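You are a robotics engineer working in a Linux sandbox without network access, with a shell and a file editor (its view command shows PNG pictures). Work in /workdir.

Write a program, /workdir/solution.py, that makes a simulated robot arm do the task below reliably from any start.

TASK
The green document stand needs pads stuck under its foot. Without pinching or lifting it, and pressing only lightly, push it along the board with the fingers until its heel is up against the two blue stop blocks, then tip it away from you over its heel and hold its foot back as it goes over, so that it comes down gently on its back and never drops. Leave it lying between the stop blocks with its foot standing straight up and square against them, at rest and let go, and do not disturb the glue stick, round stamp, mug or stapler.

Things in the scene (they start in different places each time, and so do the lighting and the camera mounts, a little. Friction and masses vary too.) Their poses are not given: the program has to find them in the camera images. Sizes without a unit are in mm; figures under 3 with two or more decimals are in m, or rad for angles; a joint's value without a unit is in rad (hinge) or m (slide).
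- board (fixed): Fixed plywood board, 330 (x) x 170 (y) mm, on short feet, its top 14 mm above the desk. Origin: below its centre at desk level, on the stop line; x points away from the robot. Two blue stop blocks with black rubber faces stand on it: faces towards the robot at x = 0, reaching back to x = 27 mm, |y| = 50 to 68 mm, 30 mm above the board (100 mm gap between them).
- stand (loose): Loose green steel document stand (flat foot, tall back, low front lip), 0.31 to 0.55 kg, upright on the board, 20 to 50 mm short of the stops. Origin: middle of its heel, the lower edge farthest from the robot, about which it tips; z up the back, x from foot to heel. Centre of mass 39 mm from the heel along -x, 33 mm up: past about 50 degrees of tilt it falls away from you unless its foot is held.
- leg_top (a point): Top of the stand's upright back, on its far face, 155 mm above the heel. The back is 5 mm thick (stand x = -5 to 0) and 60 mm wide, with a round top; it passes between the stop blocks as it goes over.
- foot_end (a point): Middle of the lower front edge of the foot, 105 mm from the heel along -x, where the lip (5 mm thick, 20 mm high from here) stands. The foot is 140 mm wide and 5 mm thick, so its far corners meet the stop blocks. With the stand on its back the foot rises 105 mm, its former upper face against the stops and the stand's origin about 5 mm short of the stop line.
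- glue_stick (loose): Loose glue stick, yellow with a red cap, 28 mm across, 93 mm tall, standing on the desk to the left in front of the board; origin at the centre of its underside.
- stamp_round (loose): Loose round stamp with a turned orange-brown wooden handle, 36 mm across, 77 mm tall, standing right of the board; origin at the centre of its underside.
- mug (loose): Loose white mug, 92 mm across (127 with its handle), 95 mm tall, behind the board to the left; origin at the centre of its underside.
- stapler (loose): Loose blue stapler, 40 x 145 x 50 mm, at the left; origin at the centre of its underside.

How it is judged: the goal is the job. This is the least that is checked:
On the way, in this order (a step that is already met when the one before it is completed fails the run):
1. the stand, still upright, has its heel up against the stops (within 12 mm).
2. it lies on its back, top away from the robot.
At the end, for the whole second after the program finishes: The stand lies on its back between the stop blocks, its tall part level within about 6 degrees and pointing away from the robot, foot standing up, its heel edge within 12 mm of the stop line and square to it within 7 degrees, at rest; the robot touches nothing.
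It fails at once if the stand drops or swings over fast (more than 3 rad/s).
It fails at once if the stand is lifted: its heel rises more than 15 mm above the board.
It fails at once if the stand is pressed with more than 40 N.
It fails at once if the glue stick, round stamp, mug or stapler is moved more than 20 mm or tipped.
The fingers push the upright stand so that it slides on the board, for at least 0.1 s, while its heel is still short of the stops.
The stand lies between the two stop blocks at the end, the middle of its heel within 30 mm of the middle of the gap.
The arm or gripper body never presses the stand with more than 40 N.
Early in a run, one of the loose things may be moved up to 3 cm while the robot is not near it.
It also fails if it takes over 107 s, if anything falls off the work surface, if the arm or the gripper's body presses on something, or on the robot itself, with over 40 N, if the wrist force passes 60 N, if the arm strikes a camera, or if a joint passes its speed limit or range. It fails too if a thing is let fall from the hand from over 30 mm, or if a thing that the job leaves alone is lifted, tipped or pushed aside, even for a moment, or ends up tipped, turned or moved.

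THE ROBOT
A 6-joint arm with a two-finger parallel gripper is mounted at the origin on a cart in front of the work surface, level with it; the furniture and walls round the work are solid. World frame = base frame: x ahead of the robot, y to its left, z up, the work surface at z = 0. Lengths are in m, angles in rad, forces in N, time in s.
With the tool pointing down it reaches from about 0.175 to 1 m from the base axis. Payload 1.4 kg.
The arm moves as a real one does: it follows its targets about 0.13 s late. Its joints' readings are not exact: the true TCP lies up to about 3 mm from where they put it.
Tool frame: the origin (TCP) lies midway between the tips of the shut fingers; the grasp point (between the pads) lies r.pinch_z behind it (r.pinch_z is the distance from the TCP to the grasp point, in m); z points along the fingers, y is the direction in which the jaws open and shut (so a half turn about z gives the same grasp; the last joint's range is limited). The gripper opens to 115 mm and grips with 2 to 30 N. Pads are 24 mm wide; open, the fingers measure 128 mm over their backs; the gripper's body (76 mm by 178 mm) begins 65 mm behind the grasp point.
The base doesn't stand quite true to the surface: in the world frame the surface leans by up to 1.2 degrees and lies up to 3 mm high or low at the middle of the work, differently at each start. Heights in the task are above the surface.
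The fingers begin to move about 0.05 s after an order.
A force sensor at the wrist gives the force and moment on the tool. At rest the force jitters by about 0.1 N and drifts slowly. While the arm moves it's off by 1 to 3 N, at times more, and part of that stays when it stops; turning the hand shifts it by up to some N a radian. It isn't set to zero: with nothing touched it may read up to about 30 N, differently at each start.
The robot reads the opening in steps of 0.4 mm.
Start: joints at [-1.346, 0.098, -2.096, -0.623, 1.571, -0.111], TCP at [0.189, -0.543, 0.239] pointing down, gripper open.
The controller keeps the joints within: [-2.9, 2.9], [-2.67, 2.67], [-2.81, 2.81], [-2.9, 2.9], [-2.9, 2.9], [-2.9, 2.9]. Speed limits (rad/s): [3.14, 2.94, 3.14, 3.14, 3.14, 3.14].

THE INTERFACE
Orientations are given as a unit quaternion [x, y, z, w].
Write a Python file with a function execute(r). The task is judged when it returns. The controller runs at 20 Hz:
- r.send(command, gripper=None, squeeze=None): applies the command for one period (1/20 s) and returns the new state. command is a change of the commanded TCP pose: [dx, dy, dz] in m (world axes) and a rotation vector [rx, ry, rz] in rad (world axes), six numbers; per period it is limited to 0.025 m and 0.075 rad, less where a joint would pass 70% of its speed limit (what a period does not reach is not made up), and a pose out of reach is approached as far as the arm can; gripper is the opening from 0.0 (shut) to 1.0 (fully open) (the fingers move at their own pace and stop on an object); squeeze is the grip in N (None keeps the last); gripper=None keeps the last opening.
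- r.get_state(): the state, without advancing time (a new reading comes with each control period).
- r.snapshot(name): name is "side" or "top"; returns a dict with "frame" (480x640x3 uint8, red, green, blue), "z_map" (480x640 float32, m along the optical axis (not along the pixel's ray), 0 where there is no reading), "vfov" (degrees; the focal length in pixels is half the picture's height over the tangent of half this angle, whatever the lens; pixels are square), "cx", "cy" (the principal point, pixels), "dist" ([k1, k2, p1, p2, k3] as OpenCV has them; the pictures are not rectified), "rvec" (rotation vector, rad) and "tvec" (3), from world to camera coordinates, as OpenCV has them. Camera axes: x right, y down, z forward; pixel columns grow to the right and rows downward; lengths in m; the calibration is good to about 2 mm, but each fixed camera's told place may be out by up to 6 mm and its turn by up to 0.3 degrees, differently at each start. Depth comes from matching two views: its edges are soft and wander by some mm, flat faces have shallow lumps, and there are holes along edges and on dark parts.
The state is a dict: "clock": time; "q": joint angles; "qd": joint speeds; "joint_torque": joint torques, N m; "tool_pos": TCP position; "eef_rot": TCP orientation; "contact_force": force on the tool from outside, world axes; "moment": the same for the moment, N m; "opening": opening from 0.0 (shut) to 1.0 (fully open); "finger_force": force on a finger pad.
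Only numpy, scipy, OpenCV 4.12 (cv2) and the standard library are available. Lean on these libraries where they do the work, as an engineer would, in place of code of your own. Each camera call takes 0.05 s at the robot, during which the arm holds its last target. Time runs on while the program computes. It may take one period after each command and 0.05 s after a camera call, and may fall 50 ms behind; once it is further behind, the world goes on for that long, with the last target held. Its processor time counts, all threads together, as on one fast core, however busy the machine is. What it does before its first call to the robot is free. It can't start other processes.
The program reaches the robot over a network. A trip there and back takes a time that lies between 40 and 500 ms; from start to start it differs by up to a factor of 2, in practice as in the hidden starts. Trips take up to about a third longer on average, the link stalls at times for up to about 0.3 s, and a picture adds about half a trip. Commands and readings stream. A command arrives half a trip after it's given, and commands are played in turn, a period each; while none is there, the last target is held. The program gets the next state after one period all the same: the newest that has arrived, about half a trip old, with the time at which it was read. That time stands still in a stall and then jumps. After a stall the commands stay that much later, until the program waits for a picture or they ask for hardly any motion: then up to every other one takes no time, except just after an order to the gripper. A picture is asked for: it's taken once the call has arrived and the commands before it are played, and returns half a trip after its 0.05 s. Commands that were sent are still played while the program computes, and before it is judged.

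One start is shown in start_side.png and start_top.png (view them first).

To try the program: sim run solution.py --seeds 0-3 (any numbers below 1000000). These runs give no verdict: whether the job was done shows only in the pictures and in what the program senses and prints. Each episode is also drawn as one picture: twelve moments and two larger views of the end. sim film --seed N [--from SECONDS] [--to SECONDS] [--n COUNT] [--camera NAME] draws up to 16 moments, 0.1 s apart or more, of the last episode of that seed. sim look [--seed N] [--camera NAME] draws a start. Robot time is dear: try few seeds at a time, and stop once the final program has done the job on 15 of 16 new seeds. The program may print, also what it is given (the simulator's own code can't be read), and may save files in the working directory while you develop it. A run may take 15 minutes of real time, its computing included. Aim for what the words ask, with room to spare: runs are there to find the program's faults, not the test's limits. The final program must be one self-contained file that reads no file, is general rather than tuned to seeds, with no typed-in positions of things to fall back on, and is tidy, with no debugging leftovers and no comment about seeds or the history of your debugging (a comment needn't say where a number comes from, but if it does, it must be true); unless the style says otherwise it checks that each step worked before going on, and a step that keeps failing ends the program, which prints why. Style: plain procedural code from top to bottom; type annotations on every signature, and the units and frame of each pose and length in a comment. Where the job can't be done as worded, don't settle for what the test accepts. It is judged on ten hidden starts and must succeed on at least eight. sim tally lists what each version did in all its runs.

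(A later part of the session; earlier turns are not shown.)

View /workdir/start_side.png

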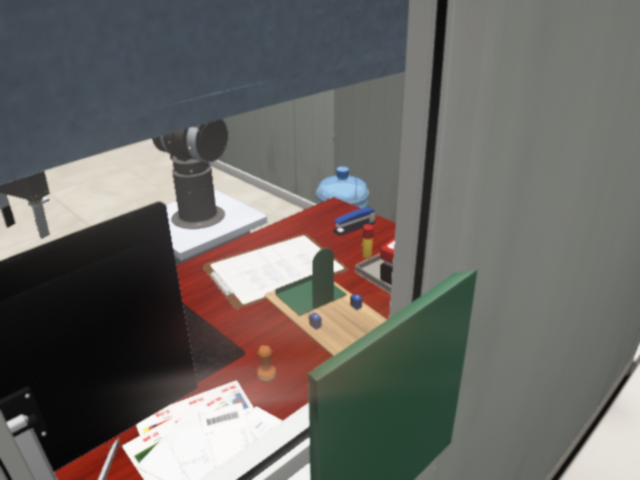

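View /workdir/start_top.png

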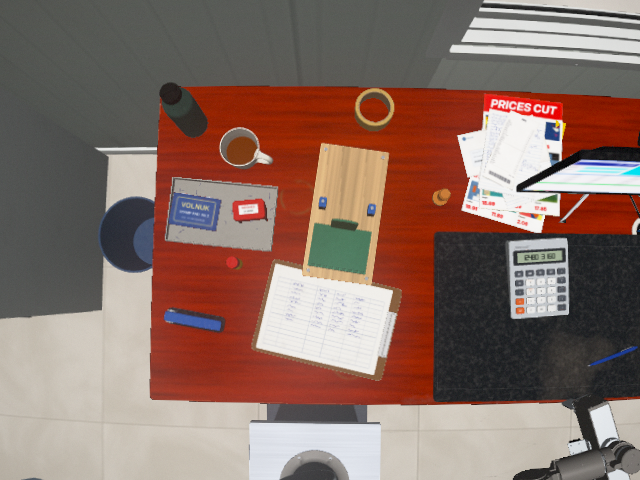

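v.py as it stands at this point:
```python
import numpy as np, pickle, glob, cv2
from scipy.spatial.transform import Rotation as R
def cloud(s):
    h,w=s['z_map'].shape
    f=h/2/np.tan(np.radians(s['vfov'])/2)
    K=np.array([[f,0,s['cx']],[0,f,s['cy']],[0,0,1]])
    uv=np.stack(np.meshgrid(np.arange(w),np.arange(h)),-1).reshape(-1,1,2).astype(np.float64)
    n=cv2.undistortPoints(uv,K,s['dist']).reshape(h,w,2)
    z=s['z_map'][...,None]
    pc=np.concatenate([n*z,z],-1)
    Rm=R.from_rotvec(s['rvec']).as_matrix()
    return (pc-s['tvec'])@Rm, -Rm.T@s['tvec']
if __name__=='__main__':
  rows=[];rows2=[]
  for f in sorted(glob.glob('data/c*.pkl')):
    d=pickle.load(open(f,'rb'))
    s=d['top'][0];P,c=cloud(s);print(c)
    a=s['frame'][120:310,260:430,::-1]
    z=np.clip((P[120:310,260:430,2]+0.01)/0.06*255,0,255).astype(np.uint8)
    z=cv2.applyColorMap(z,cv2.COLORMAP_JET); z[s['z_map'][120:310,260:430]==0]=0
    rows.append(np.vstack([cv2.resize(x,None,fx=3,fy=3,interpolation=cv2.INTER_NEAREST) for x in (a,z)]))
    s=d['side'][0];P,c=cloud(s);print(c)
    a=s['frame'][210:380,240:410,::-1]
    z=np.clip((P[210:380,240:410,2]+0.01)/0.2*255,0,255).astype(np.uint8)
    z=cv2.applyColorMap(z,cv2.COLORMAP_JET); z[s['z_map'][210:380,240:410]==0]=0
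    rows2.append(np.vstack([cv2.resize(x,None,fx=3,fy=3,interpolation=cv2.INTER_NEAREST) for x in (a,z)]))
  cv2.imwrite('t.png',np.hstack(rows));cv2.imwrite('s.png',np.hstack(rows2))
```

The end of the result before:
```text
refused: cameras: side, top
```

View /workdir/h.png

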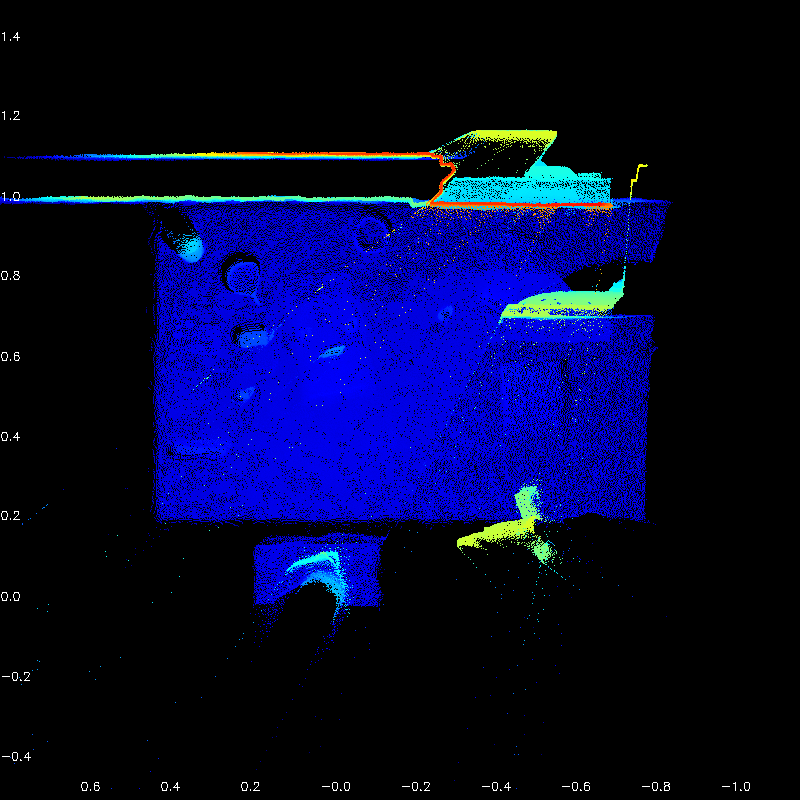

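```bash
cd /workdir; cat > e1.py <<'E'
import numpy as np, pickle
from scipy.spatial.transform import Rotation as R
def execute(r):
    s=r.get_state(); st={'p':s['tool_pos'].copy(),'R':R.from_quat(s['eef_rot'])}; log=[]; pics=[]
    def go(p,Rt,T,g=None,tag=''):
        p=np.array(p,float);n=int(T*20);dp=p-st['p'];dr=(Rt*st['R'].inv()).as_rotvec()
        u=np.diff(0.5-0.5*np.cos(np.linspace(0,np.pi,n+1)))
        for a in u:
            s=r.send(np.r_[dp*a,dr*a],gripper=g); log.append((tag,s))
        st['p']=p;st['R']=Rt
    def wait(T,g=None,tag='w'): go(st['p'],st['R'],T,g,tag)
    def snap():
        wait(0.6); a=r.snapshot('top'); b=r.snapshot('side'); wait(0.2); pics.append((a,b,r.get_state())); print(r.get_state()['q'].round(2),r.get_state()['tool_pos'].round(4))
    D=lambda y:R.from_euler('z',y,degrees=True)*R.from_euler('x',180,degrees=True)
    go([0.35,-0.35,0.35],D(-45),2); go([0.45,0,0.4],D(0),2.5)
    H=R.from_euler('y',-90,degrees=True)*D(0)
    go([0.56,0,0.9],H,4); snap()
    wait(1,0.0); snap()
    go([0.56,0,0.9],R.from_euler('x',90,degrees=True)*H,2,1.0); snap()
    go([0.45,0,0.4],D(-90),5); go([0.45,0,0.12],D(-90),2); snap()
    wait(1,tag='rest')
    go([0.45,0,0.11],D(-90),3,tag='dz'); wait(1,tag='rest')
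    go([0.46,0,0.11],D(-90),3,tag='dx'); wait(1,tag='rest')
    go([0.43,0,0.11],D(-90),2,tag='dx-'); wait(1,tag='rest')
    go([0.47,0,0.11],D(-90),2,tag='dx+'); wait(1,tag='rest')
    pickle.dump((log,pics),open('/workdir/data/e1.pkl','wb'))
E
sim run e1.py --seeds 0; cat > v3.py <<'E'
from v import *
log,pics=pickle.load(open('data/e1.pkl','rb'))
cv2.imwrite('t.png',np.vstack([np.hstack([cv2.resize(p[0]['frame'][110:410,170:470,::-1],None,fx=2.5,fy=2.5,interpolation=cv2.INTER_CUBIC) for p in pics[:2]]),np.hstack([cv2.resize(p[k]['frame'][110:410,170:470,::-1],None,fx=2.5,fy=2.5,interpolation=cv2.INTER_CUBIC) for p,k in ((pics[2],0),(pics[3],1))])]))
np.set_printoptions(suppress=True,linewidth=200)
for t,s in log[-320::4]: print(t,round(s['clock'],2),(s['tool_pos']*1000).round(1),s['contact_force'].round(2),s['moment'].round(3))
E
python3 v3.py
```

View /workdir/t.png

```text
seed 0: ran (40.78 s)
  peaks (forces smoothed over 0.04 s; joint_speed as a share of its limit): {'wrist_N': 0.34, 'joint_speed': 0.39}
  printed:
    [-0.18 -0.23 -1.73 -1.5   1.76  0.  ] [ 5.600e-01 -1.000e-04  9.005e-01]
    [-0.18 -0.23 -1.73 -1.5   1.76  0.  ] [ 5.600e-01 -1.000e-04  9.005e-01]
    [-0.18 -0.23 -1.73 -1.5   1.75  1.57] [ 5.600e-01 -1.000e-04  9.005e-01]
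    [-0.14  0.1  -2.49 -1.01  1.57  1.43] [ 4.500e-01 -1.000e-04  1.206e-01]
seed 0 drawn, picture: /workdir/pics/film_5_0.png
1 run
 22.65 [448.9   0.  161.1] [  7.84  16.34 -27.18] [ 0.618 -0.039  0.192]
w 22.85 [448.6   0.1 134.7] [  9.03  16.65 -27.94] [ 0.623 -0.029  0.196]
w 23.05 [448.7   0.  121.1] [  8.01  15.99 -27.14] [ 0.603 -0.024  0.184]
w 23.25 [449.8  -0.1 120.4] [  8.37  16.51 -27.25] [ 0.651 -0.022  0.183]
w 24.11 [450.   -0.1 120.6] [  8.41  16.55 -27.3 ] [ 0.642 -0.013  0.182]
rest 24.31 [450.   -0.1 120.6] [  8.34  16.47 -27.41] [ 0.621 -0.031  0.18 ]
rest 24.51 [450.   -0.1 120.6] [  8.37  16.39 -27.32] [ 0.653 -0.021  0.19 ]
rest 24.71 [450.1  -0.1 120.6] [  8.26  16.57 -27.34] [ 0.635 -0.001  0.177]
rest 24.91 [450.   -0.1 120.5] [  8.18  16.64 -27.3 ] [0.64  0.011 0.178]
rest 25.11 [450.   -0.1 120.5] [  8.21  16.63 -27.42] [ 0.65  -0.01   0.173]
dz 25.31 [450.   -0.1 120.5] [  8.28  16.62 -27.24] [ 0.642 -0.008  0.189]
dz 25.5 [450.   -0.1 120.5] [  8.24  16.71 -27.36] [ 0.64  -0.03   0.187]
dz 25.71 [450.1  -0.1 120.5] [  8.11  16.6  -27.28] [ 0.627 -0.03   0.179]
dz 25.91 [450.1  -0.1 120.2] [  8.24  16.59 -27.17] [ 0.618 -0.011  0.169]
dz 26.11 [450.2  -0.2 119.9] [  8.52  16.39 -26.91] [ 0.64  -0.029  0.194]
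dz 26.31 [450.4  -0.2 119.3] [  8.44  16.28 -27.46] [ 0.643 -0.017  0.178]
dz 26.51 [450.3  -0.2 118.5] [  8.35  16.31 -27.22] [ 0.633 -0.036  0.181]
dz 26.71 [450.1  -0.1 117.4] [  8.3   16.26 -27.53] [ 0.628 -0.006  0.187]
dz 26.91 [450.1  -0.1 116.4] [  8.42  16.3  -27.51] [ 0.623 -0.02   0.171]
dz 26.92 [450.1  -0.1 116.3] [  8.44  16.2  -27.49] [ 0.621 -0.02   0.193]
dz 27.31 [450.   -0.1 114.9] [  8.73  16.43 -27.62] [ 0.628 -0.031  0.183]
dz 27.51 [450.1  -0.1 114.2] [  8.83  16.68 -27.05] [ 0.62  -0.032  0.174]
dz 27.71 [450.   -0.1 113.1] [  8.37  16.52 -27.25] [ 0.652 -0.032  0.173]
dz 27.91 [450.   -0.1 112.3] [  8.52  16.32 -27.33] [ 0.629 -0.018  0.169]
dz 28.11 [450.   -0.1 111.5] [  8.37  16.39 -27.3 ] [ 0.612 -0.015  0.161]
rest 28.3 [450.   -0.1 111. ] [  8.35  16.56 -27.3 ] [ 0.635 -0.04   0.162]
rest 28.51 [450.   -0.1 110.6] [  8.51  16.3  -27.28] [ 0.611 -0.038  0.187]
rest 28.71 [450.   -0.1 110.5] [  8.7   16.41 -27.42] [ 0.644 -0.038  0.178]
rest 28.91 [450.   -0.1 110.5] [  8.67  16.46 -27.31] [ 0.625 -0.033  0.188]
rest 29.11 [450.   -0.1 110.5] [  8.66  16.38 -27.29] [ 0.635 -0.052  0.187]
dx 29.31 [450.   -0.1 110.5] [  8.68  16.48 -27.28] [ 0.642 -0.043  0.172]
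dx 29.51 [450.   -0.1 110.5] [  8.65  16.5  -27.36] [ 0.644 -0.018  0.198]
dx 29.71 [450.   -0.1 110.5] [  8.72  16.45 -27.32] [ 0.633 -0.007  0.166]
dx 29.91 [450.   -0.1 110.3] [  8.69  16.57 -27.48] [ 0.652 -0.017  0.184]
dx 30.11 [450.4  -0.1 110.2] [  8.47  16.22 -27.18] [ 0.628 -0.02   0.185]
dx 30.15 [450.6  -0.1 110.3] [  8.51  16.4  -27.07] [ 0.617 -0.038  0.201]
dx 30.51 [452.   -0.1 110.5] [  8.78  16.38 -27.43] [ 0.614 -0.037  0.187]
dx 30.71 [452.6  -0.1 110.5] [  8.59  16.46 -27.16] [ 0.619 -0.036  0.172]
dx 30.91 [453.5  -0.1 110.5] [  8.51  16.24 -26.98] [ 0.623 -0.038  0.162]
dx 31.11 [454.5  -0.1 110.5] [  8.45  16.23 -27.27] [ 0.608 -0.021  0.168]
dx 31.31 [455.6  -0.1 110.5] [  8.92  16.49 -27.54] [ 0.63  -0.031  0.186]
dx 31.51 [456.6  -0.1 110.5] [  8.42  16.46 -27.19] [ 0.613 -0.022  0.184]
dx 31.71 [457.6  -0.1 110.5] [  8.39  16.45 -27.33] [ 0.636 -0.022  0.177]
dx 31.91 [458.4  -0.1 110.5] [  8.76  16.23 -27.38] [ 0.611 -0.028  0.184]
dx 32.1 [459.1  -0.1 110.5] [  8.62  16.42 -27.31] [ 0.631 -0.038  0.173]
rest 32.31 [459.7  -0.1 110.5] [  8.8   16.32 -27.43] [ 0.626 -0.032  0.191]
rest 32.51 [460.   -0.1 110.5] [  8.53  16.56 -27.32] [ 0.64  -0.031  0.182]
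rest 32.71 [460.   -0.1 110.5] [  8.5   16.51 -27.37] [ 0.631 -0.022  0.191]
rest 32.91 [460.   -0.1 110.5] [  8.48  16.45 -27.29] [ 0.622 -0.039  0.18 ]
rest 33.11 [460.   -0.1 110.5] [  8.41  16.44 -27.2 ] [ 0.638 -0.03   0.189]
dx- 33.31 [460.   -0.1 110.5] [  8.52  16.48 -27.27] [ 0.638 -0.014  0.176]
dx- 33.51 [460.   -0.1 110.5] [  8.48  16.5  -27.17] [ 0.624 -0.025  0.196]
dx- 33.71 [460.   -0.1 110.5] [  8.5   16.42 -27.24] [ 0.642 -0.023  0.176]
dx- 33.91 [458.4   0.1 109.9] [  8.72  15.95 -26.81] [ 0.624 -0.028  0.179]
dx- 34.11 [455.4   0.4 110.2] [  8.66  16.46 -27.08] [ 0.643 -0.04   0.183]
dx- 34.31 [451.7   0.1 110.5] [  8.66  16.4  -27.6 ] [ 0.638 -0.025  0.173]
dx- 34.51 [447.2  -0.1 110.5] [  8.61  16.5  -26.79] [ 0.623 -0.015  0.198]
dx- 34.71 [442.5  -0.1 110.5] [  8.5   16.36 -27.08] [ 0.64  -0.018  0.198]
dx- 34.91 [438.1  -0.1 110.5] [  8.45  16.56 -27.38] [ 0.623 -0.025  0.178]
dx- 35.11 [434.4  -0.1 110.5] [  9.14  16.3  -27.48] [ 0.624 -0.012  0.179]
rest 35.31 [431.7  -0.1 110.5] [  8.14  16.38 -26.93] [ 0.623 -0.026  0.189]
rest 35.51 [430.3  -0.1 110.5] [  8.59  16.08 -27.3 ] [ 0.613 -0.04   0.186]
rest 35.71 [430.1  -0.1 110.5] [  8.55  16.05 -27.43] [ 0.625 -0.044  0.174]
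rest 35.91 [430.1  -0.1 110.5] [  8.54  16.03 -27.45] [ 0.622 -0.019  0.181]
rest 36.11 [430.1  -0.1 110.5] [  8.52  16.1  -27.36] [ 0.621 -0.023  0.167]
dx+ 36.31 [430.1  -0.1 110.5] [  8.54  16.04 -27.32] [ 0.622 -0.035  0.172]
dx+ 36.51 [430.   -0.1 110.4] [  8.46  16.07 -27.35] [ 0.625 -0.045  0.206]
dx+ 36.71 [430.   -0.1 110.4] [  8.42  16.13 -27.44] [ 0.619 -0.021  0.194]
dx+ 36.91 [432.4  -0.5 111.1] [  9.04  16.38 -27.53] [ 0.626 -0.032  0.177]
dx+ 37.11 [436.2  -0.6 110.7] [  8.46  15.97 -27.1 ] [ 0.641 -0.02   0.191]
dx+ 37.3 [441.   -0.3 110.5] [  8.5   16.11 -27.51] [ 0.614 -0.035  0.165]
dx+ 37.51 [447.2  -0.2 110.5] [  8.59  15.89 -27.67] [ 0.619 -0.036  0.185]
dx+ 37.71 [453.4  -0.1 110.5] [  8.54  16.31 -27.25] [ 0.64  -0.038  0.178]
dx+ 37.91 [459.3  -0.1 110.5] [  8.38  16.06 -26.99] [ 0.631 -0.025  0.179]
dx+ 38.11 [464.3  -0.1 110.5] [  8.55  16.12 -27.19] [ 0.628 -0.057  0.175]
rest 38.31 [467.9  -0.1 110.5] [  8.9   16.42 -27.52] [ 0.631 -0.042  0.175]
rest 38.51 [469.7  -0.1 110.5] [  8.63  16.24 -27.31] [ 0.629 -0.015  0.187]
rest 38.71 [469.9  -0.1 110.5] [  8.61  16.52 -27.35] [ 0.627 -0.023  0.176]
rest 38.91 [469.9  -0.1 110.5] [  8.63  16.4  -27.44] [ 0.633 -0.052  0.187]
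rest 39.11 [470.   -0.1 110.5] [  8.5   16.67 -27.41] [ 0.644 -0.022  0.184]
```

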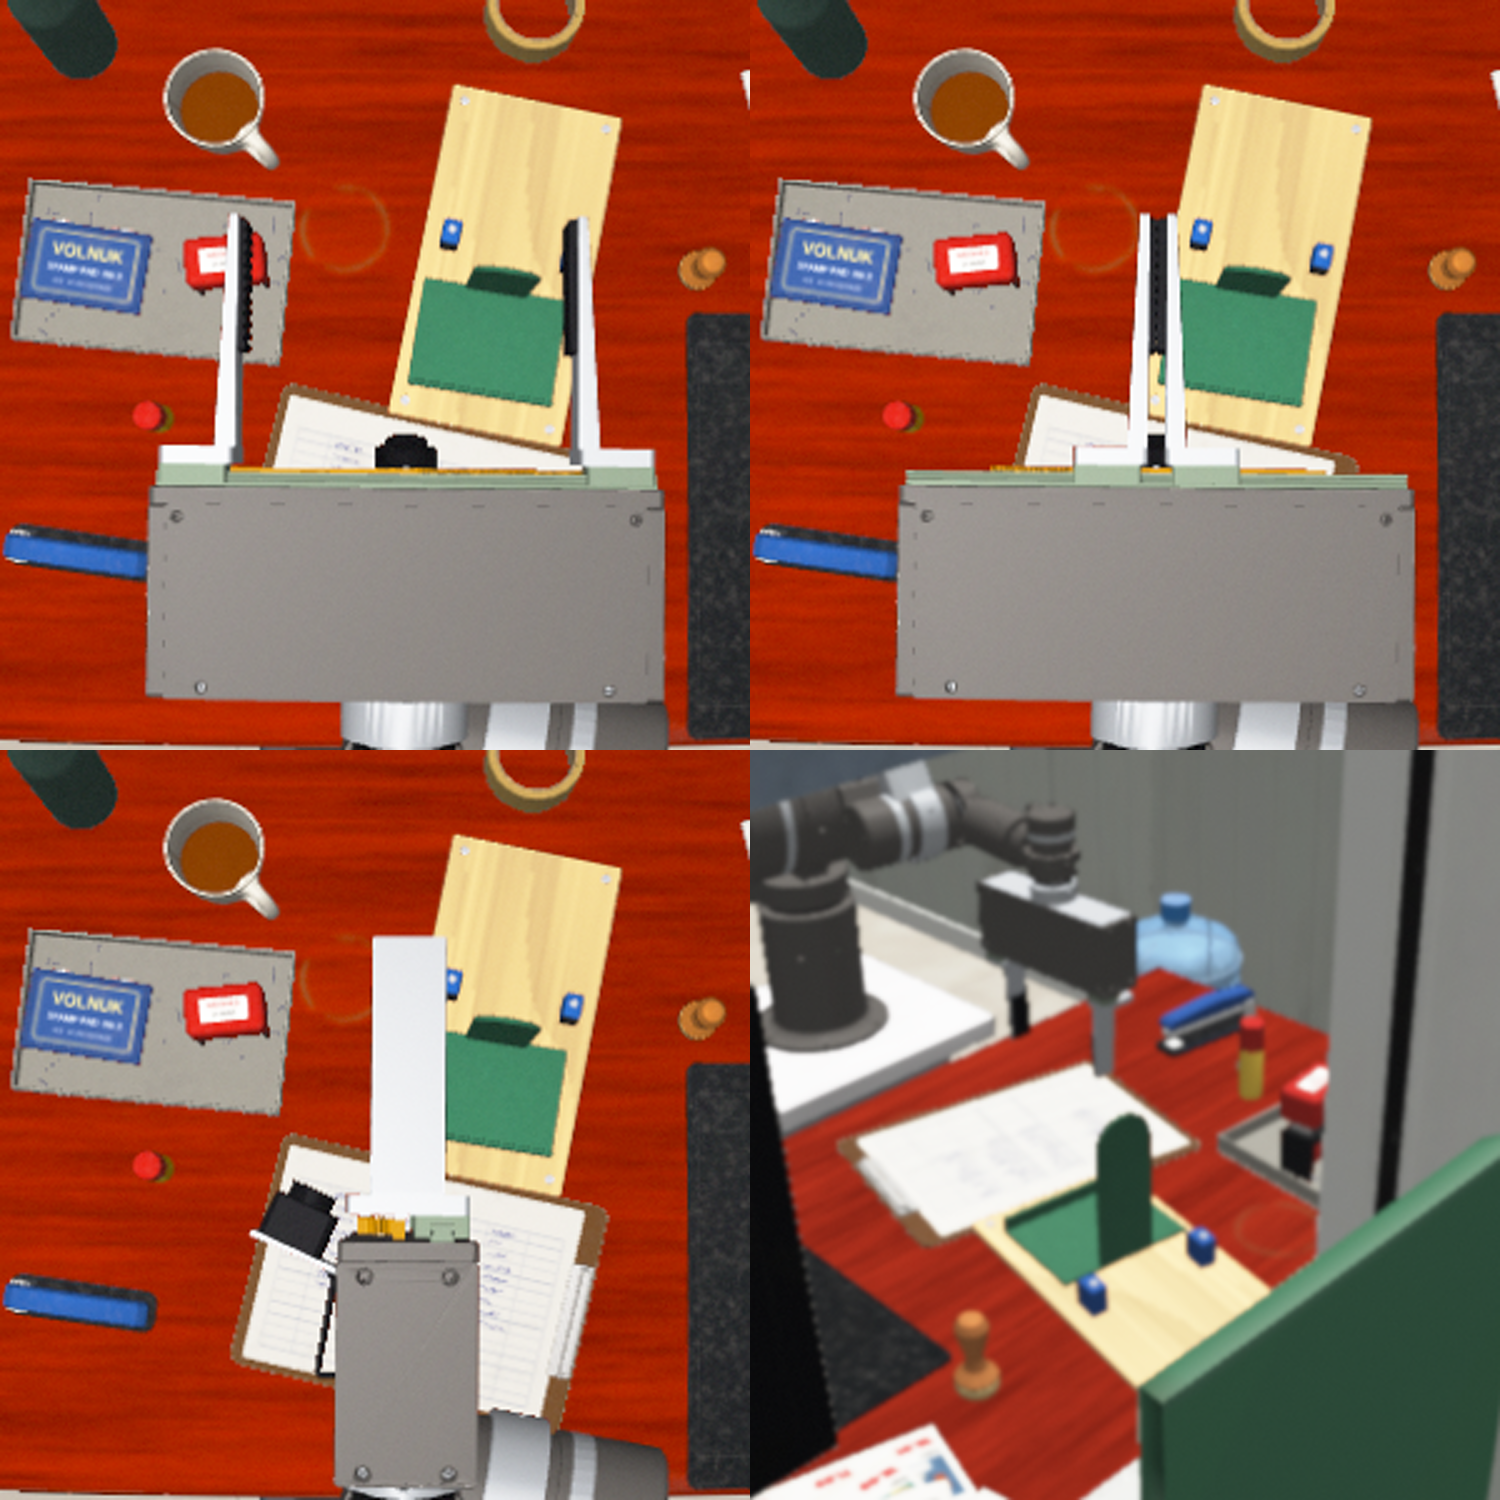

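```bash
cd /workdir; cat > percep.py <<'E'
import itertools
from dataclasses import dataclass
from typing import Any, Callable, NamedTuple

import cv2
import numpy as np
from scipy.optimize import brentq, least_squares
from scipy.spatial.transform import Rotation

BOARD_SIZE = (0.330, 0.170)
BOARD_HEIGHT = 0.014
STOP_HEIGHT = 0.030
STOP_SPACING = 0.118
STOP_MIDDLE = 0.015
FOOT_SIZE = (0.105, 0.140)
SHEET = 0.005
class Failure(Exception): pass

class Frame(NamedTuple):
    origin: np.ndarray
    rot: Rotation

def camera_matrix(shot):
    focal = shot["frame"].shape[0] / 2 / np.tan(np.radians(shot["vfov"]) / 2)
    return np.array([[focal, 0, shot["cx"]], [0, focal, shot["cy"]], [0, 0, 1]])

def pixel_rays(shot, pixels):
    flat = cv2.undistortPoints(pixels.astype(float).reshape(-1, 1, 2), camera_matrix(shot), shot["dist"])
    to_world = Rotation.from_rotvec(shot["rvec"]).inv()
    return to_world.apply(-shot["tvec"]), to_world.apply(cv2.convertPointsToHomogeneous(flat)[:, 0])

def find_desk(shot):
    rows, cols = np.mgrid[0:480:4, 0:640:4].reshape(2, -1)
    eye, rays = pixel_rays(shot, np.c_[cols, rows])
    points = eye + rays * shot["z_map"][rows, cols, None]
    points = points[np.abs(points[:, 2]) < 0.03]
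    fit = least_squares(lambda c: points[:, :2] @ c[:2] + c[2] - points[:, 2], np.zeros(3), loss="cauchy", f_scale=0.002).x
    tilt = Rotation.align_vectors([[-fit[0], -fit[1], 1]], [[0, 0, 1]])[0]
    return Frame(np.array([0, 0, fit[2]]), tilt)

def plan_view(shot, frame, height):
    x, y = np.mgrid[-220:221, -130:131] / 1000
    points = frame.origin + frame.rot.apply(np.c_[x.ravel(), y.ravel(), np.full(x.size, height)])
    pixels = cv2.projectPoints(points, shot["rvec"], shot["tvec"], camera_matrix(shot), shot["dist"])[0]
    return cv2.remap(shot["frame"], pixels.reshape(*x.shape, 2).astype(np.float32), None, cv2.INTER_LINEAR)

def outline(mask):
    contours = cv2.findContours(mask.astype(np.uint8), cv2.RETR_EXTERNAL, cv2.CHAIN_APPROX_NONE)[0]
    c = max(contours, key=cv2.contourArea)[:, 0, ::-1]
    return (c - [220, 130]) / 1000

def fit_rectangle(points, size, guess):
    def distance(pose):
        c, s = np.cos(pose[2]), np.sin(pose[2])
        local = (points - pose[:2]) @ np.array([[c, -s], [s, c]])
        return np.max(np.abs(local) - np.array(size) / 2, axis=1)
    pose = guess
    for scale in (0.004, 0.001):
        pose = least_squares(distance, pose, loss="cauchy", f_scale=scale).x
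    d=distance(pose)
    return pose, np.sum(np.abs(d) < 0.002) / (2000 * sum(size)), np.median(d)

def find_stops(shot, desk):
    hsv = cv2.cvtColor(shot["frame"], cv2.COLOR_RGB2HSV)
    _, _, stats, centres = cv2.connectedComponentsWithStats(cv2.inRange(hsv, (100, 110, 60), (125, 255, 255)))
    centres = centres[(stats[:, 4] > 25) & (stats[:, 4] < 160)]
    eye, rays = pixel_rays(shot, centres)
    eye, rays = desk.rot.inv().apply(eye - desk.origin), desk.rot.inv().apply(rays)
    spots = (eye + rays * (BOARD_HEIGHT + STOP_HEIGHT - eye[2]) / rays[:, 2:])[:, :2]
    return [(a, b) for a, b in itertools.permutations(spots, 2) if abs(np.linalg.norm(a - b) - STOP_SPACING) < 0.008 and a[1] > b[1]]

def shifted(frame, x, y, z, yaw):
    return Frame(frame.origin + frame.rot.apply([x, y, z]), frame.rot * Rotation.from_euler("z", yaw))

def wood(v):
    r,g,b=np.moveaxis(v.astype(float),2,0)
    return (g>0.68*r)&(b<0.85*r)&(r>g)&(g>110)
def green(v):
    r,g,b=np.moveaxis(v.astype(float),2,0)
    return (g>r+10)&(g>b)
E
cat > v4.py <<'E'
from percep import *
import pickle,glob,time
np.set_printoptions(suppress=True,precision=4)
ims=[]
for f in sorted(glob.glob('data/c*.pkl')):
  d=pickle.load(open(f,'rb'))
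  for s in d['top'][:2]:
    t=time.time();desk=find_desk(s);prs=find_stops(s,desk);a,b=prs[0]
    yaw=np.arctan2(-(a-b)[0],(a-b)[1]);B=shifted(shifted(desk,*(a+b)/2,BOARD_HEIGHT,yaw),-STOP_MIDDLE,0,0,0)
    v=plan_view(s,B,0);m=wood(v)|green(v);p,q,md=fit_rectangle(outline(m),BOARD_SIZE,np.zeros(3))
    B=shifted(B,p[0],p[1],0,p[2]);v=plan_view(s,B,SHEET);o=outline(green(v));p2,q2,md2=fit_rectangle(o,FOOT_SIZE,np.r_[o.mean(0),0])
    print(len(prs),B.origin,B.rot.as_euler('xyz',degrees=True),np.linalg.norm(a-b).round(4),p,round(q,2),round(md,4),'|',p2+[0.0525,0,0],round(q2,2),round(md2,4),round(time.time()-t,2))
  ims.append(np.hstack([v[::-1,::-1,::-1],np.dstack([m,green(v),m])[::-1,::-1].astype(np.uint8)*255]))
  s=d['side'][0];print('side',[(a+b)/2 for a,b in find_stops(s,desk)],(a+b)/2)
cv2.imwrite('t.png',np.vstack([np.hstack(ims[:2]),np.hstack(ims[2:])]))
E
python3 v4.py
```

View /workdir/t.png

```text
1 [ 0.6556 -0.0184  0.0098] [ 0.1862  1.1234 10.0719] 0.1169 [ 0.0011 -0.0002 -0.0097] 0.96 -0.0006 | [-0.0396 -0.0009 -0.0097] 0.87 -0.0003 0.61
1 [ 0.6556 -0.0184  0.0097] [ 0.1944  1.1053 10.0784] 0.1169 [ 0.0011 -0.0003 -0.0096] 0.97 -0.0006 | [-0.0396 -0.0008 -0.0105] 0.86 -0.0003 0.3
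side [array([ 0.6885, -0.0373])] [ 0.6691 -0.0156]
1 [ 0.6404 -0.1162  0.0199] [-0.0762 -0.9499  1.4705] 0.1155 [ 0.0005 -0.0008 -0.006 ] 0.63 -0.0011 | [-0.0437  0.001  -0.042 ] 0.73 -0.0005 0.59
1 [ 0.6405 -0.1161  0.0201] [-0.0821 -0.9131  1.4471] 0.1157 [ 0.0005 -0.0006 -0.007 ] 0.64 -0.0011 | [-0.0438  0.0009 -0.042 ] 0.73 -0.0005 0.3
side [array([ 0.6851, -0.1342])] [ 0.6552 -0.115 ]
2 [ 0.655  -0.1025  0.0117] [ 0.7756 -0.1102 -9.4513] 0.1163 [ 0.0019 -0.0005 -0.0015] 0.99 -0.0004 | [-0.0315  0.0071 -0.0705] 0.74 -0.0005 0.28
1 [ 0.655  -0.1026  0.0117] [ 0.7991 -0.1023 -9.4485] 0.1163 [ 0.0018 -0.0006 -0.0031] 0.99 -0.0004 | [-0.0315  0.0071 -0.0714] 0.73 -0.0005 0.3
side [array([ 0.685 , -0.1196])] [ 0.6682 -0.1039]
1 [ 0.6674 -0.1074  0.0169] [  0.4629   0.2527 -11.3135] 0.1169 [ 0.0012 -0.001   0.0047] 0.98 -0.0009 | [-0.0249  0.0042  0.038 ] 0.72 -0.0005 0.3
1 [ 0.6674 -0.1074  0.0169] [  0.4327   0.2921 -11.3159] 0.1169 [ 0.0012 -0.001   0.0048] 0.98 -0.0009 | [-0.0249  0.0042  0.038 ] 0.72 -0.0006 0.26
side [array([ 0.6914, -0.1224])] [ 0.6811 -0.1091]
```

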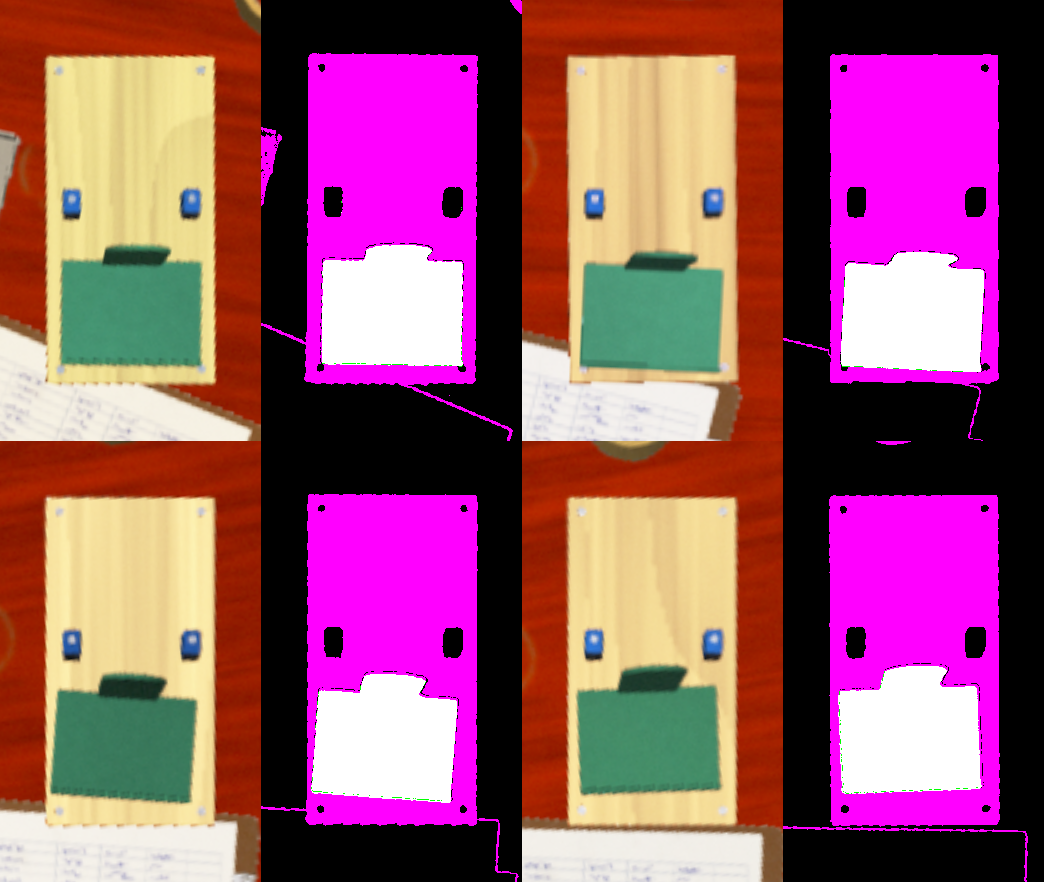

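```bash
cd /workdir; (cat percep.py; cat <<'E'

import pickle,time
DOWN=Rotation.from_euler('x',np.pi)
ALONG=Rotation.from_euler('z',-np.pi/2)*DOWN
LOG=[];PICS=[]
@dataclass
class Arm:
    r: Any
    pos: np.ndarray
    rot: Rotation
    tag: str=''
def step(arm,pos,rot=None,g=None):
    rot=arm.rot if rot is None else rot
    s=arm.r.send(np.r_[pos-arm.pos,(rot*arm.rot.inv()).as_rotvec()],gripper=g)
    arm.pos,arm.rot=np.array(pos),rot;LOG.append((arm.tag,arm.pos,s));return s
def world(F,p): return F.origin+F.rot.apply(p)
def local(F,p): return F.rot.inv().apply(p-F.origin)
def move(arm,F,p,rot=None,v=0.15,g=None):
    a=arm.pos;b=world(F,p);r0=arm.rot;dr=((F.rot*rot if rot is not None else r0)*r0.inv()).as_rotvec()
    n=int(20*max(np.linalg.norm(b-a)/v,np.linalg.norm(dr)/0.7,0.4))
    for u in (0.5-0.5*np.cos(np.linspace(0,np.pi,n+1)))[1:]:
        step(arm,a+u*(b-a),Rotation.from_rotvec(u*dr)*r0,g)
def settle(arm,n=20):
    ss=[step(arm,arm.pos) for _ in range(n)]
    return np.mean([s['contact_force'] for s in ss[-5:]],0)
def creep(arm,d,dist,thr,bias,lead=0.0012):
    a=arm.pos;s=arm.r.get_state();u=0
    while u<dist:
        u=max(u,min(u+0.0003,(s['tool_pos']-a)@d+lead))
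        s=step(arm,a+u*d)
        if -(s['contact_force']-bias)@d>thr:
            hit=a+d*((s['tool_pos']-a)@d)
            settle(arm,16)
            step(arm,hit-0.001*d);return hit
    raise Failure('no contact')
def snap(arm):
    s=arm.r.snapshot('top');PICS.append(s);return s
def stand(s,B):
    v=plan_view(s,B,SHEET);o=outline(green(v));p,q,md=fit_rectangle(o,FOOT_SIZE,np.r_[o.mean(0),0])
    p=p+[0.0525*np.cos(p[2]),0.0525*np.sin(p[2]),0];print('stand',p.round(4),q);return p
def sp(t,a,b): return np.array([-SHEET*np.sin(t)+a*np.cos(t)+b*np.sin(t),0,-a*np.sin(t)+b*np.cos(t)])
def run(r):
    s=r.get_state();arm=Arm(r,s['tool_pos'],Rotation.from_quat(s['eef_rot']))
    s=snap(arm);desk=find_desk(s);a,b=find_stops(s,desk)[0]
    yaw=np.arctan2(-(a-b)[0],(a-b)[1]);B=shifted(shifted(desk,*(a+b)/2,BOARD_HEIGHT,yaw),-STOP_MIDDLE,0,0,0)
    v=plan_view(s,B,0);p,q,md=fit_rectangle(outline(wood(v)|green(v)),BOARD_SIZE,np.zeros(3));B=shifted(B,p[0],p[1],0,p[2]);C=B
    stand(s,C);ex,ey,ez=B.rot.as_matrix().T
    move(arm,B,[-0.15,0,0.22],DOWN,0.25,0.65);move(arm,B,[0.08,0,0.21],v=0.2);move(arm,B,[0.08,0,0.012])
    bias=settle(arm);arm.pos=r.get_state()['tool_pos'];arm.tag='z'
    dz=local(B,creep(arm,-ez,0.03,2,bias))[2];print('dz',dz);B=shifted(B,0,0,dz,0);arm.tag=''
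    move(arm,B,[0.08,0,0.19]);move(arm,B,[-0.23,0,0.19],v=0.2);move(arm,B,[-0.23,0,0.05]);settle(arm,8)
    p=stand(snap(arm),C);S=shifted(B,p[0],p[1],0,p[2])
    move(arm,S,[-0.137,0,0.05],DOWN);move(arm,S,[-0.137,0,0.009],v=0.05);bias=settle(arm);arm.tag='push'
    move(arm,B,[-0.117-0.012,0,0.009],DOWN,0.015);settle(arm,10);arm.tag='x'
    dx=local(B,creep(arm,ex,0.03,6.5,bias))[0]+0.117;print('dx',dx);B=shifted(B,dx,0,0,0);arm.tag=''
    move(arm,B,[-0.135,0,0.01]);move(arm,B,[-0.23,0,0.05]);settle(arm,8);stand(snap(arm),C)
    W=0.1;H=np.array([W/2,0,0])
    move(arm,B,[-0.15,0,0.09],ALONG,g=(W-0.013)/0.115);move(arm,B,[-0.066,0,0.09]);bias=settle(arm);arm.tag='tip'
    move(arm,B,[-0.058,0,0.09],v=0.015)
    t1=np.radians(40)
    for t in np.linspace(0,t1,100):
        b=np.interp(t,[0,np.radians(20),t1],[0.09,0.09,W*np.sin(t1)+SHEET+0.005])
        step(arm,world(B,sp(t,-SHEET,b)-H))
    settle(arm);arm.tag='v'
    hit=local(B,creep(arm,-ez,0.012,2.5,bias));arm.tag='over'
    nest=lambda t: sp(t,-SHEET,SHEET+W*np.sin(t))-H
    t2=brentq(lambda t:nest(t)[0]-hit[0],0.3,1.2);off=hit[2]-nest(t2)[2];print('V',np.degrees(t2),off)
    PICS.append(r.snapshot('side'))
    for t in np.linspace(t2,np.radians(55),70): step(arm,world(B,nest(t)+[0,0,off+0.001]))
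    arm.tag='lower';z=local(B,arm.pos)[2]
    for x in np.arange(local(B,arm.pos)[0],0.076,0.0005): step(arm,world(B,[x,0,z]))
    settle(arm);arm.tag=''
    move(arm,B,[0.08,0,0.15]);move(arm,B,[-0.23,0,0.15]);settle(arm,8);snap(arm);PICS.append(r.snapshot('side'))
    return B,C
def execute(r):
    out=None
    try: out=run(r)
    finally: pickle.dump((LOG,PICS,[(f.origin,f.rot.as_matrix()) for f in out] if out else None),open('/workdir/data/e2.pkl','wb'))
E
) > e2.py; sim run e2.py --seeds 1
cat > pl.py <<'E'
import pickle,sys,numpy as np
np.set_printoptions(suppress=True,linewidth=200,precision=2)
L,P,F=pickle.load(open(sys.argv[1],'rb'));o,R=F[0] if F else (np.zeros(3),np.eye(3))
last=None
for i,(t,c,s) in enumerate(L):
    if t!=last and last=='' : b=np.mean([x[2]['contact_force'] for x in L[i-5:i]],0);bm=np.mean([x[2]['moment'] for x in L[i-5:i]],0)
    last=t
    if t and i%int(sys.argv[2])==0: print(t,round(s['clock'],2),(c-o)@R*1000,(s['tool_pos']-o)@R*1000,np.mean([x[2]['contact_force']-b for x in L[i-1:i+2]],0)@R,round(s['opening'],3))
E
python3 pl.py data/e2.pkl 5
```

```text
seed 1: ran (54.83 s, 0.28 s of it while the program computed)
  peaks (forces smoothed over 0.04 s; joint_speed as a share of its limit): {'wrist_N': 18.28, 'joint_speed': 0.37}
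  printed:
    stand [-0.0396 -0.0014 -0.0097] 0.8653061224489796
    dz 0.0019996014410074486
    stand [-0.0396 -0.0014 -0.0098] 0.8653061224489796
    dx 0.0027246812239492685
    stand [0.0019 0.0002 0.0026] 0.8448979591836735
    V 41.801190187998714 -0.0008156143283671036
seed 1 drawn, picture: /workdir/pics/film_6_1.png
1 run
z 6.32 [77.48 -0.7  10.42] [77.54 -0.72 11.66] [-0.14 -0.01 -0.08] 0.651
z 6.57 [77.48 -0.7   9.77] [77.36 -0.67 10.37] [ 0.31  0.07 -0.21] 0.651
z 6.81 [77.48 -0.7   8.54] [77.29 -0.65  9.48] [ 0.44  0.2  -0.14] 0.651
z 7.06 [77.48 -0.7   7.08] [77.25 -0.73  8.02] [ 0.51  0.09 -0.09] 0.651
z 7.31 [77.48 -0.7   5.75] [77.28 -0.83  6.69] [-0.04 -0.1  -0.02] 0.651
z 7.56 [77.48 -0.7   4.41] [77.3  -0.83  5.38] [-0.11  0.08 -0.1 ] 0.651
z 7.82 [77.48 -0.7   3.02] [77.28 -0.82  3.95] [ 0.22 -0.    0.21] 0.651
z 8.06 [77.48 -0.7   1.71] [77.29 -0.82  2.63] [0.28 0.06 0.18] 0.651
z 8.32 [77.48 -0.7   0.34] [77.3  -0.82  1.28] [0.01 0.01 0.06] 0.651
z 8.57 [77.48 -0.7  -1.05] [77.35 -0.82  0.  ] [-3.23  0.4   4.11] 0.651
z 8.82 [77.48 -0.7  -1.05] [77.46 -0.83 -0.08] [-11.79   1.16  13.62] 0.651
z 9.07 [77.48 -0.7  -1.05] [77.46 -0.83 -0.09] [-12.08   1.27  13.63] 0.651
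z 9.32 [77.48 -0.7  -1.05] [77.46 -0.83 -0.08] [-12.04   1.28  13.61] 0.651
push 16.16 [-179.21   -0.04    9.  ] [-179.48   -0.12    8.71] [-0.01 -0.05  0.02] 0.651
push 16.41 [-177.89   -0.03    9.  ] [-179.2    -0.23    8.85] [-0.07 -0.05  0.06] 0.651
push 16.66 [-175.19   -0.03    9.  ] [-177.34   -0.39    9.55] [-0.15  0.14  0.32] 0.651
push 16.91 [-171.28   -0.03    9.  ] [-174.89   -0.2     8.88] [0.05 0.05 0.21] 0.651
push 17.16 [-166.39   -0.03    9.  ] [-170.98   -0.14    8.67] [0.01 0.47 0.15] 0.651
push 17.41 [-160.82   -0.02    9.  ] [-166.05   -0.13    8.64] [ 0.04 -0.06  0.01] 0.651
push 17.65 [-154.93   -0.02    9.  ] [-160.65   -0.13    8.63] [-0.12  0.29  0.04] 0.651
push 17.91 [-149.08   -0.01    9.  ] [-154.84   -0.2     8.56] [-1.9   0.21  1.89] 0.651
push 18.16 [-143.63   -0.01    9.  ] [-148.83   -0.12    8.58] [-1.65 -0.11  1.78] 0.651
push 18.4 [-138.91   -0.01    9.  ] [-143.58   -0.1     8.59] [-1.89  0.04  1.58] 0.651
push 18.66 [-135.22   -0.      9.  ] [-138.76   -0.1     8.6 ] [-1.76 -0.15  1.37] 0.651
push 18.9 [-132.78   -0.      9.  ] [-135.28   -0.1     8.61] [-1.64 -0.18  1.5 ] 0.651
push 19.16 [-131.75   -0.      9.  ] [-132.88   -0.1     8.62] [-1.93 -0.24  1.27] 0.651
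push 19.41 [-131.72    0.      9.  ] [-131.99   -0.1     8.62] [-1.5  -0.14  1.23] 0.651
push 19.66 [-131.72    0.      9.  ] [-131.96   -0.1     8.62] [-1.6  -0.24  1.3 ] 0.651
x 19.9 [-130.75    0.      9.  ] [-131.95   -0.1     8.62] [-1.74 -0.13  1.33] 0.651
x 20.16 [-129.84    0.      9.  ] [-130.87   -0.1     8.62] [-1.75  0.1   1.03] 0.651
x 20.41 [-129.08    0.      9.  ] [-130.     -0.09    8.63] [-1.61  0.12  0.79] 0.651
x 20.66 [-128.24    0.      9.  ] [-129.2    -0.08    8.63] [-1.77 -0.23  1.28] 0.651
x 20.91 [-127.31    0.      9.  ] [-128.33   -0.09    8.63] [-2.02 -0.26  1.31] 0.651
x 21.16 [-126.37    0.      9.  ] [-127.41   -0.1     8.63] [-1.72 -0.21  1.27] 0.651
x 21.41 [-125.5    0.     9. ] [-126.51   -0.1     8.63] [-1.78  0.01  1.37] 0.651
x 21.66 [-124.63    0.      9.  ] [-125.64   -0.1     8.64] [-1.84  0.04  1.59] 0.651
x 21.9 [-123.75    0.      9.  ] [-124.8    -0.1     8.64] [-1.93  0.17  1.62] 0.651
x 22.16 [-122.9    0.     9. ] [-123.89   -0.11    8.64] [-1.83  0.12  1.54] 0.651
x 22.41 [-121.98    0.      9.  ] [-123.01   -0.11    8.64] [-1.86  0.01  1.66] 0.651
x 22.66 [-121.12    0.      9.  ] [-122.11   -0.11    8.64] [-1.93  0.24  1.86] 0.651
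x 22.91 [-120.22    0.      9.  ] [-121.24   -0.11    8.64] [-1.69  0.32  2.03] 0.651
x 23.16 [-119.33    0.      9.  ] [-120.34   -0.12    8.65] [-1.9  0.4  2. ] 0.651
x 23.41 [-118.43    0.      9.  ] [-119.46   -0.12    8.64] [-1.97  0.22  2.09] 0.651
x 23.66 [-117.55    0.      9.  ] [-118.56   -0.12    8.64] [-1.87  0.22  1.97] 0.651
x 23.9 [-116.7    0.     9. ] [-117.72   -0.11    8.64] [-1.81  0.04  2.05] 0.651
x 24.16 [-115.86    0.      9.  ] [-117.02   -0.08    8.6 ] [-5.84  0.56  5.87] 0.651
x 24.41 [-115.82    0.      9.  ] [-116.94   -0.08    8.55] [-11.3    1.33  11.35] 0.651
x 24.65 [-115.82    0.      9.  ] [-116.94   -0.08    8.55] [-11.5    1.42  11.7 ] 0.651
x 24.91 [-115.82    0.      9.  ] [-116.94   -0.08    8.55] [-11.53   1.37  11.69] 0.651
tip 30.69 [-64.35  -0.    90.  ] [-66.13  -0.15  90.05] [-0.08  0.12 -0.  ] 0.757
tip 30.94 [-58.76  -0.    90.  ] [-64.46  -0.27  89.71] [-0.14 -0.49 -0.09] 0.757
tip 31.2 [-53.8    0.    90.06] [-58.67  -0.22  89.6 ] [-0.61 -0.14  0.34] 0.757
tip 31.45 [-50.8    0.    90.14] [-53.79  -0.16  89.61] [-1.37 -0.41  0.52] 0.757
tip 31.69 [-47.8  -0.   90.1] [-51.17  -0.12  89.63] [-2.02 -0.64  0.24] 0.757
tip 31.95 [-44.8    0.    89.95] [-47.98  -0.11  89.59] [-2.07 -0.37  0.18] 0.757
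tip 32.19 [-41.81   0.    89.69] [-45.03  -0.09  89.46] [-2.14 -0.69 -0.02] 0.757
tip 32.45 [-38.82  -0.    89.32] [-41.91  -0.08  89.2 ] [-2.07 -0.32 -0.2 ] 0.757
tip 32.69 [-35.85   0.    88.84] [-39.    -0.07  88.86] [-2.12 -0.63 -0.23] 0.757
tip 32.94 [-32.9    0.    88.24] [-36.01  -0.06  88.39] [-1.98 -0.29 -0.14] 0.757
tip 33.2 [-29.97   0.    87.54] [-32.95  -0.07  87.79] [-1.99 -0.44 -0.32] 0.757
tip 33.45 [-27.07   0.    86.73] [-30.    -0.07  87.1 ] [-1.94 -0.28 -0.64] 0.757
tip 33.69 [-24.48   0.    85.07] [-27.18  -0.07  86.33] [-1.73 -0.13 -0.42] 0.757
tip 33.95 [-22.28  -0.    82.59] [-24.07  -0.11  85.11] [-1.03 -0.22  1.53] 0.757
tip 34.19 [-20.22  -0.    80.05] [-22.11  -0.14  82.5 ] [-0.98 -0.42  1.85] 0.757
tip 34.45 [-18.3    0.    77.47] [-20.22  -0.11  79.6 ] [-0.88 -0.37  1.8 ] 0.757
tip 34.7 [-16.52   0.    74.83] [-18.35  -0.09  76.97] [-0.8  -0.5   1.81] 0.757
tip 34.95 [-14.87   0.    72.16] [-16.6   -0.09  74.3 ] [-0.53 -0.65  1.74] 0.757
tip 35.2 [-13.37   0.    69.46] [-14.98  -0.09  71.62] [-0.61 -0.44  1.62] 0.757
tip 35.45 [-12.01   0.    66.73] [-13.49  -0.1   68.91] [-0.57 -0.27  1.57] 0.757
tip 35.7 [-10.78  -0.    63.98] [-12.14  -0.1   66.17] [-0.38 -0.45  1.6 ] 0.757
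tip 35.95 [-9.7  -0.   61.22] [-10.93  -0.09  63.42] [-0.53 -0.29  1.6 ] 0.757
tip 36.19 [-9.3   0.   60.11] [-9.9  -0.1  60.74] [-0.56 -0.18  1.  ] 0.757
tip 36.45 [-9.3   0.   60.11] [-9.61 -0.08 59.49] [-0.49 -0.29  1.06] 0.757
tip 36.7 [-9.3   0.   60.11] [-9.6  -0.08 59.49] [-0.5  -0.28  0.95] 0.757
tip 36.95 [-9.3   0.   60.11] [-9.59 -0.08 59.5 ] [-0.55 -0.37  0.87] 0.757
v 37.19 [-9.3   0.   59.21] [-9.59 -0.08 59.5 ] [-0.53 -0.29  0.9 ] 0.757
v 37.45 [-9.3   0.   58.33] [-9.37 -0.14 59.39] [-0.62  0.07  0.49] 0.757
v 37.7 [-9.3   0.   57.14] [-9.3  -0.17 58.17] [-0.1  -0.33  0.95] 0.757
v 37.95 [-9.3   0.   56.09] [-9.34 -0.15 56.91] [-0.21 -0.07  0.97] 0.757
v 38.2 [-9.3   0.   54.89] [-9.19 -0.19 55.93] [-0.51  0.2   2.73] 0.757
v 38.44 [-9.3   0.   54.89] [-8.85 -0.24 55.64] [-3.47  0.61  8.33] 0.757
v 38.69 [-9.3   0.   54.89] [-8.83 -0.23 55.64] [-3.48  0.61  8.25] 0.757
v 38.95 [-9.3   0.   54.89] [-8.83 -0.23 55.64] [-3.54  0.6   8.27] 0.757
over 39.42 [-8.61 -0.   57.01] [-9.24 -0.12 55.93] [ 0.64 -0.8   1.64] 0.757
over 39.68 [-6.89 -0.   57.15] [-9.28 -0.05 56.06] [-0.34 -0.54  0.6 ] 0.757
over 39.92 [-5.17 -0.   57.23] [-7.12 -0.09 57.25] [-1.1  -0.48  0.03] 0.757
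over 40.17 [-3.44  0.   57.26] [-5.33 -0.09 56.88] [-0.9  -0.06  0.15] 0.757
over 40.43 [-1.71 -0.   57.22] [-3.46 -0.11 56.91] [-0.82 -0.11  0.13] 0.757
over 40.68 [ 0.02  0.   57.13] [-1.73 -0.11 56.87] [-0.54 -0.4   0.03] 0.757
over 40.93 [ 1.74 -0.   56.99] [ 0.01 -0.1  56.78] [-0.39 -0.21  0.28] 0.757
over 41.18 [ 3.46 -0.   56.78] [ 1.74 -0.1  56.62] [-0.23 -0.41  0.19] 0.757
over 41.43 [ 5.17  0.   56.52] [ 3.45 -0.1  56.41] [-0.66 -0.26  0.52] 0.757
over 41.67 [ 6.88  0.   56.2 ] [ 5.11 -0.1  56.15] [-0.55 -0.23  0.13] 0.757
over 41.93 [ 8.57 -0.   55.83] [ 6.86 -0.1  55.82] [-0.28 -0.37  0.27] 0.757
over 42.18 [10.26  0.   55.39] [ 8.55 -0.1  55.43] [-0.36 -0.37  0.32] 0.757
over 42.42 [11.92 -0.   54.91] [10.21 -0.1  55.05] [-0.17 -0.26  0.27] 0.757
over 42.68 [13.58 -0.   54.36] [11.91 -0.1  54.52] [-0.35 -0.23  0.3 ] 0.757
lower 42.93 [15.23  0.   54.13] [13.56 -0.11 53.97] [-0.44 -0.4   0.15] 0.757
lower 43.18 [17.73  0.   54.13] [15.21 -0.09 53.76] [-0.52 -0.06  0.53] 0.757
lower 43.42 [20.23  0.   54.13] [17.81 -0.12 53.88] [-0.05 -0.35  0.91] 0.757
lower 43.67 [22.73  0.   54.13] [20.26 -0.12 53.84] [ 0.01 -0.46  0.89] 0.757
lower 43.92 [25.23  0.   54.13] [22.78 -0.11 53.87] [ 0.   -0.52  1.45] 0.757
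lower 44.18 [27.73 -0.   54.13] [25.37 -0.12 53.88] [ 0.08 -0.39  1.6 ] 0.757
lower 44.43 [30.23 -0.   54.13] [27.89 -0.12 53.89] [ 0.24 -0.13  1.64] 0.757
lower 44.68 [32.73 -0.   54.13] [30.04 -0.04 53.47] [ 0.38 -0.41  0.31] 0.757
lower 44.93 [35.23 -0.   54.13] [32.78 -0.06 53.76] [ 0.36 -0.59  0.73] 0.757
lower 45.17 [37.73 -0.   54.13] [35.2  -0.08 53.78] [ 0.27 -0.33  0.96] 0.757
lower 45.43 [40.23  0.   54.13] [37.79 -0.1  53.8 ] [ 0.64 -0.25  1.18] 0.757
lower 45.68 [42.73  0.   54.13] [40.22 -0.1  53.81] [ 0.41 -0.66  0.96] 0.757
lower 45.92 [45.23  0.   54.13] [42.64 -0.11 53.8 ] [ 0.38 -0.38  1.18] 0.757
lower 46.18 [47.73  0.   54.13] [45.24 -0.1  53.82] [ 0.54 -0.17  1.09] 0.757
lower 46.42 [50.23 -0.   54.13] [47.65 -0.1  53.81] [ 0.57 -0.01  1.51] 0.757
lower 46.68 [52.73 -0.   54.13] [50.21 -0.09 53.79] [ 0.71 -0.37  1.21] 0.757
lower 46.93 [55.23 -0.   54.13] [52.65 -0.08 53.71] [ 0.86 -0.03  1.24] 0.757
lower 47.18 [57.73 -0.   54.13] [55.05 -0.06 53.58] [ 0.85 -0.27  0.27] 0.757
lower 47.42 [60.23 -0.   54.13] [57.33 -0.04 53.4 ] [ 0.69 -0.6  -0.79] 0.757
lower 47.68 [62.73 -0.   54.13] [60.09 -0.06 53.62] [ 0.9  -0.36 -0.79] 0.757
lower 47.92 [65.23  0.   54.13] [62.52 -0.1  53.73] [-0.01 -0.17  0.3 ] 0.757
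lower 48.17 [67.73  0.   54.13] [65.08 -0.13 53.79] [ 0.08 -0.41  0.13] 0.757
lower 48.43 [70.23  0.   54.13] [67.67 -0.1  53.75] [-0.22 -0.26  0.14] 0.757
lower 48.68 [72.73  0.   54.13] [70.18 -0.11 53.76] [-0.5  -0.35 -0.05] 0.757
lower 48.92 [75.23 -0.   54.13] [72.59 -0.11 53.76] [-0.15 -0.38  0.34] 0.757
lower 49.18 [75.73  0.   54.13] [75.15 -0.11 53.76] [-0.11 -0.54  0.23] 0.757
lower 49.43 [75.73  0.   54.13] [75.58 -0.11 53.72] [-0.11 -0.35  0.13] 0.757
lower 49.68 [75.73  0.   54.13] [75.58 -0.1  53.72] [-0.2  -0.37  0.12] 0.757
lower 49.93 [75.73  0.   54.13] [75.58 -0.1  53.72] [-0.17 -0.42  0.12] 0.757
```

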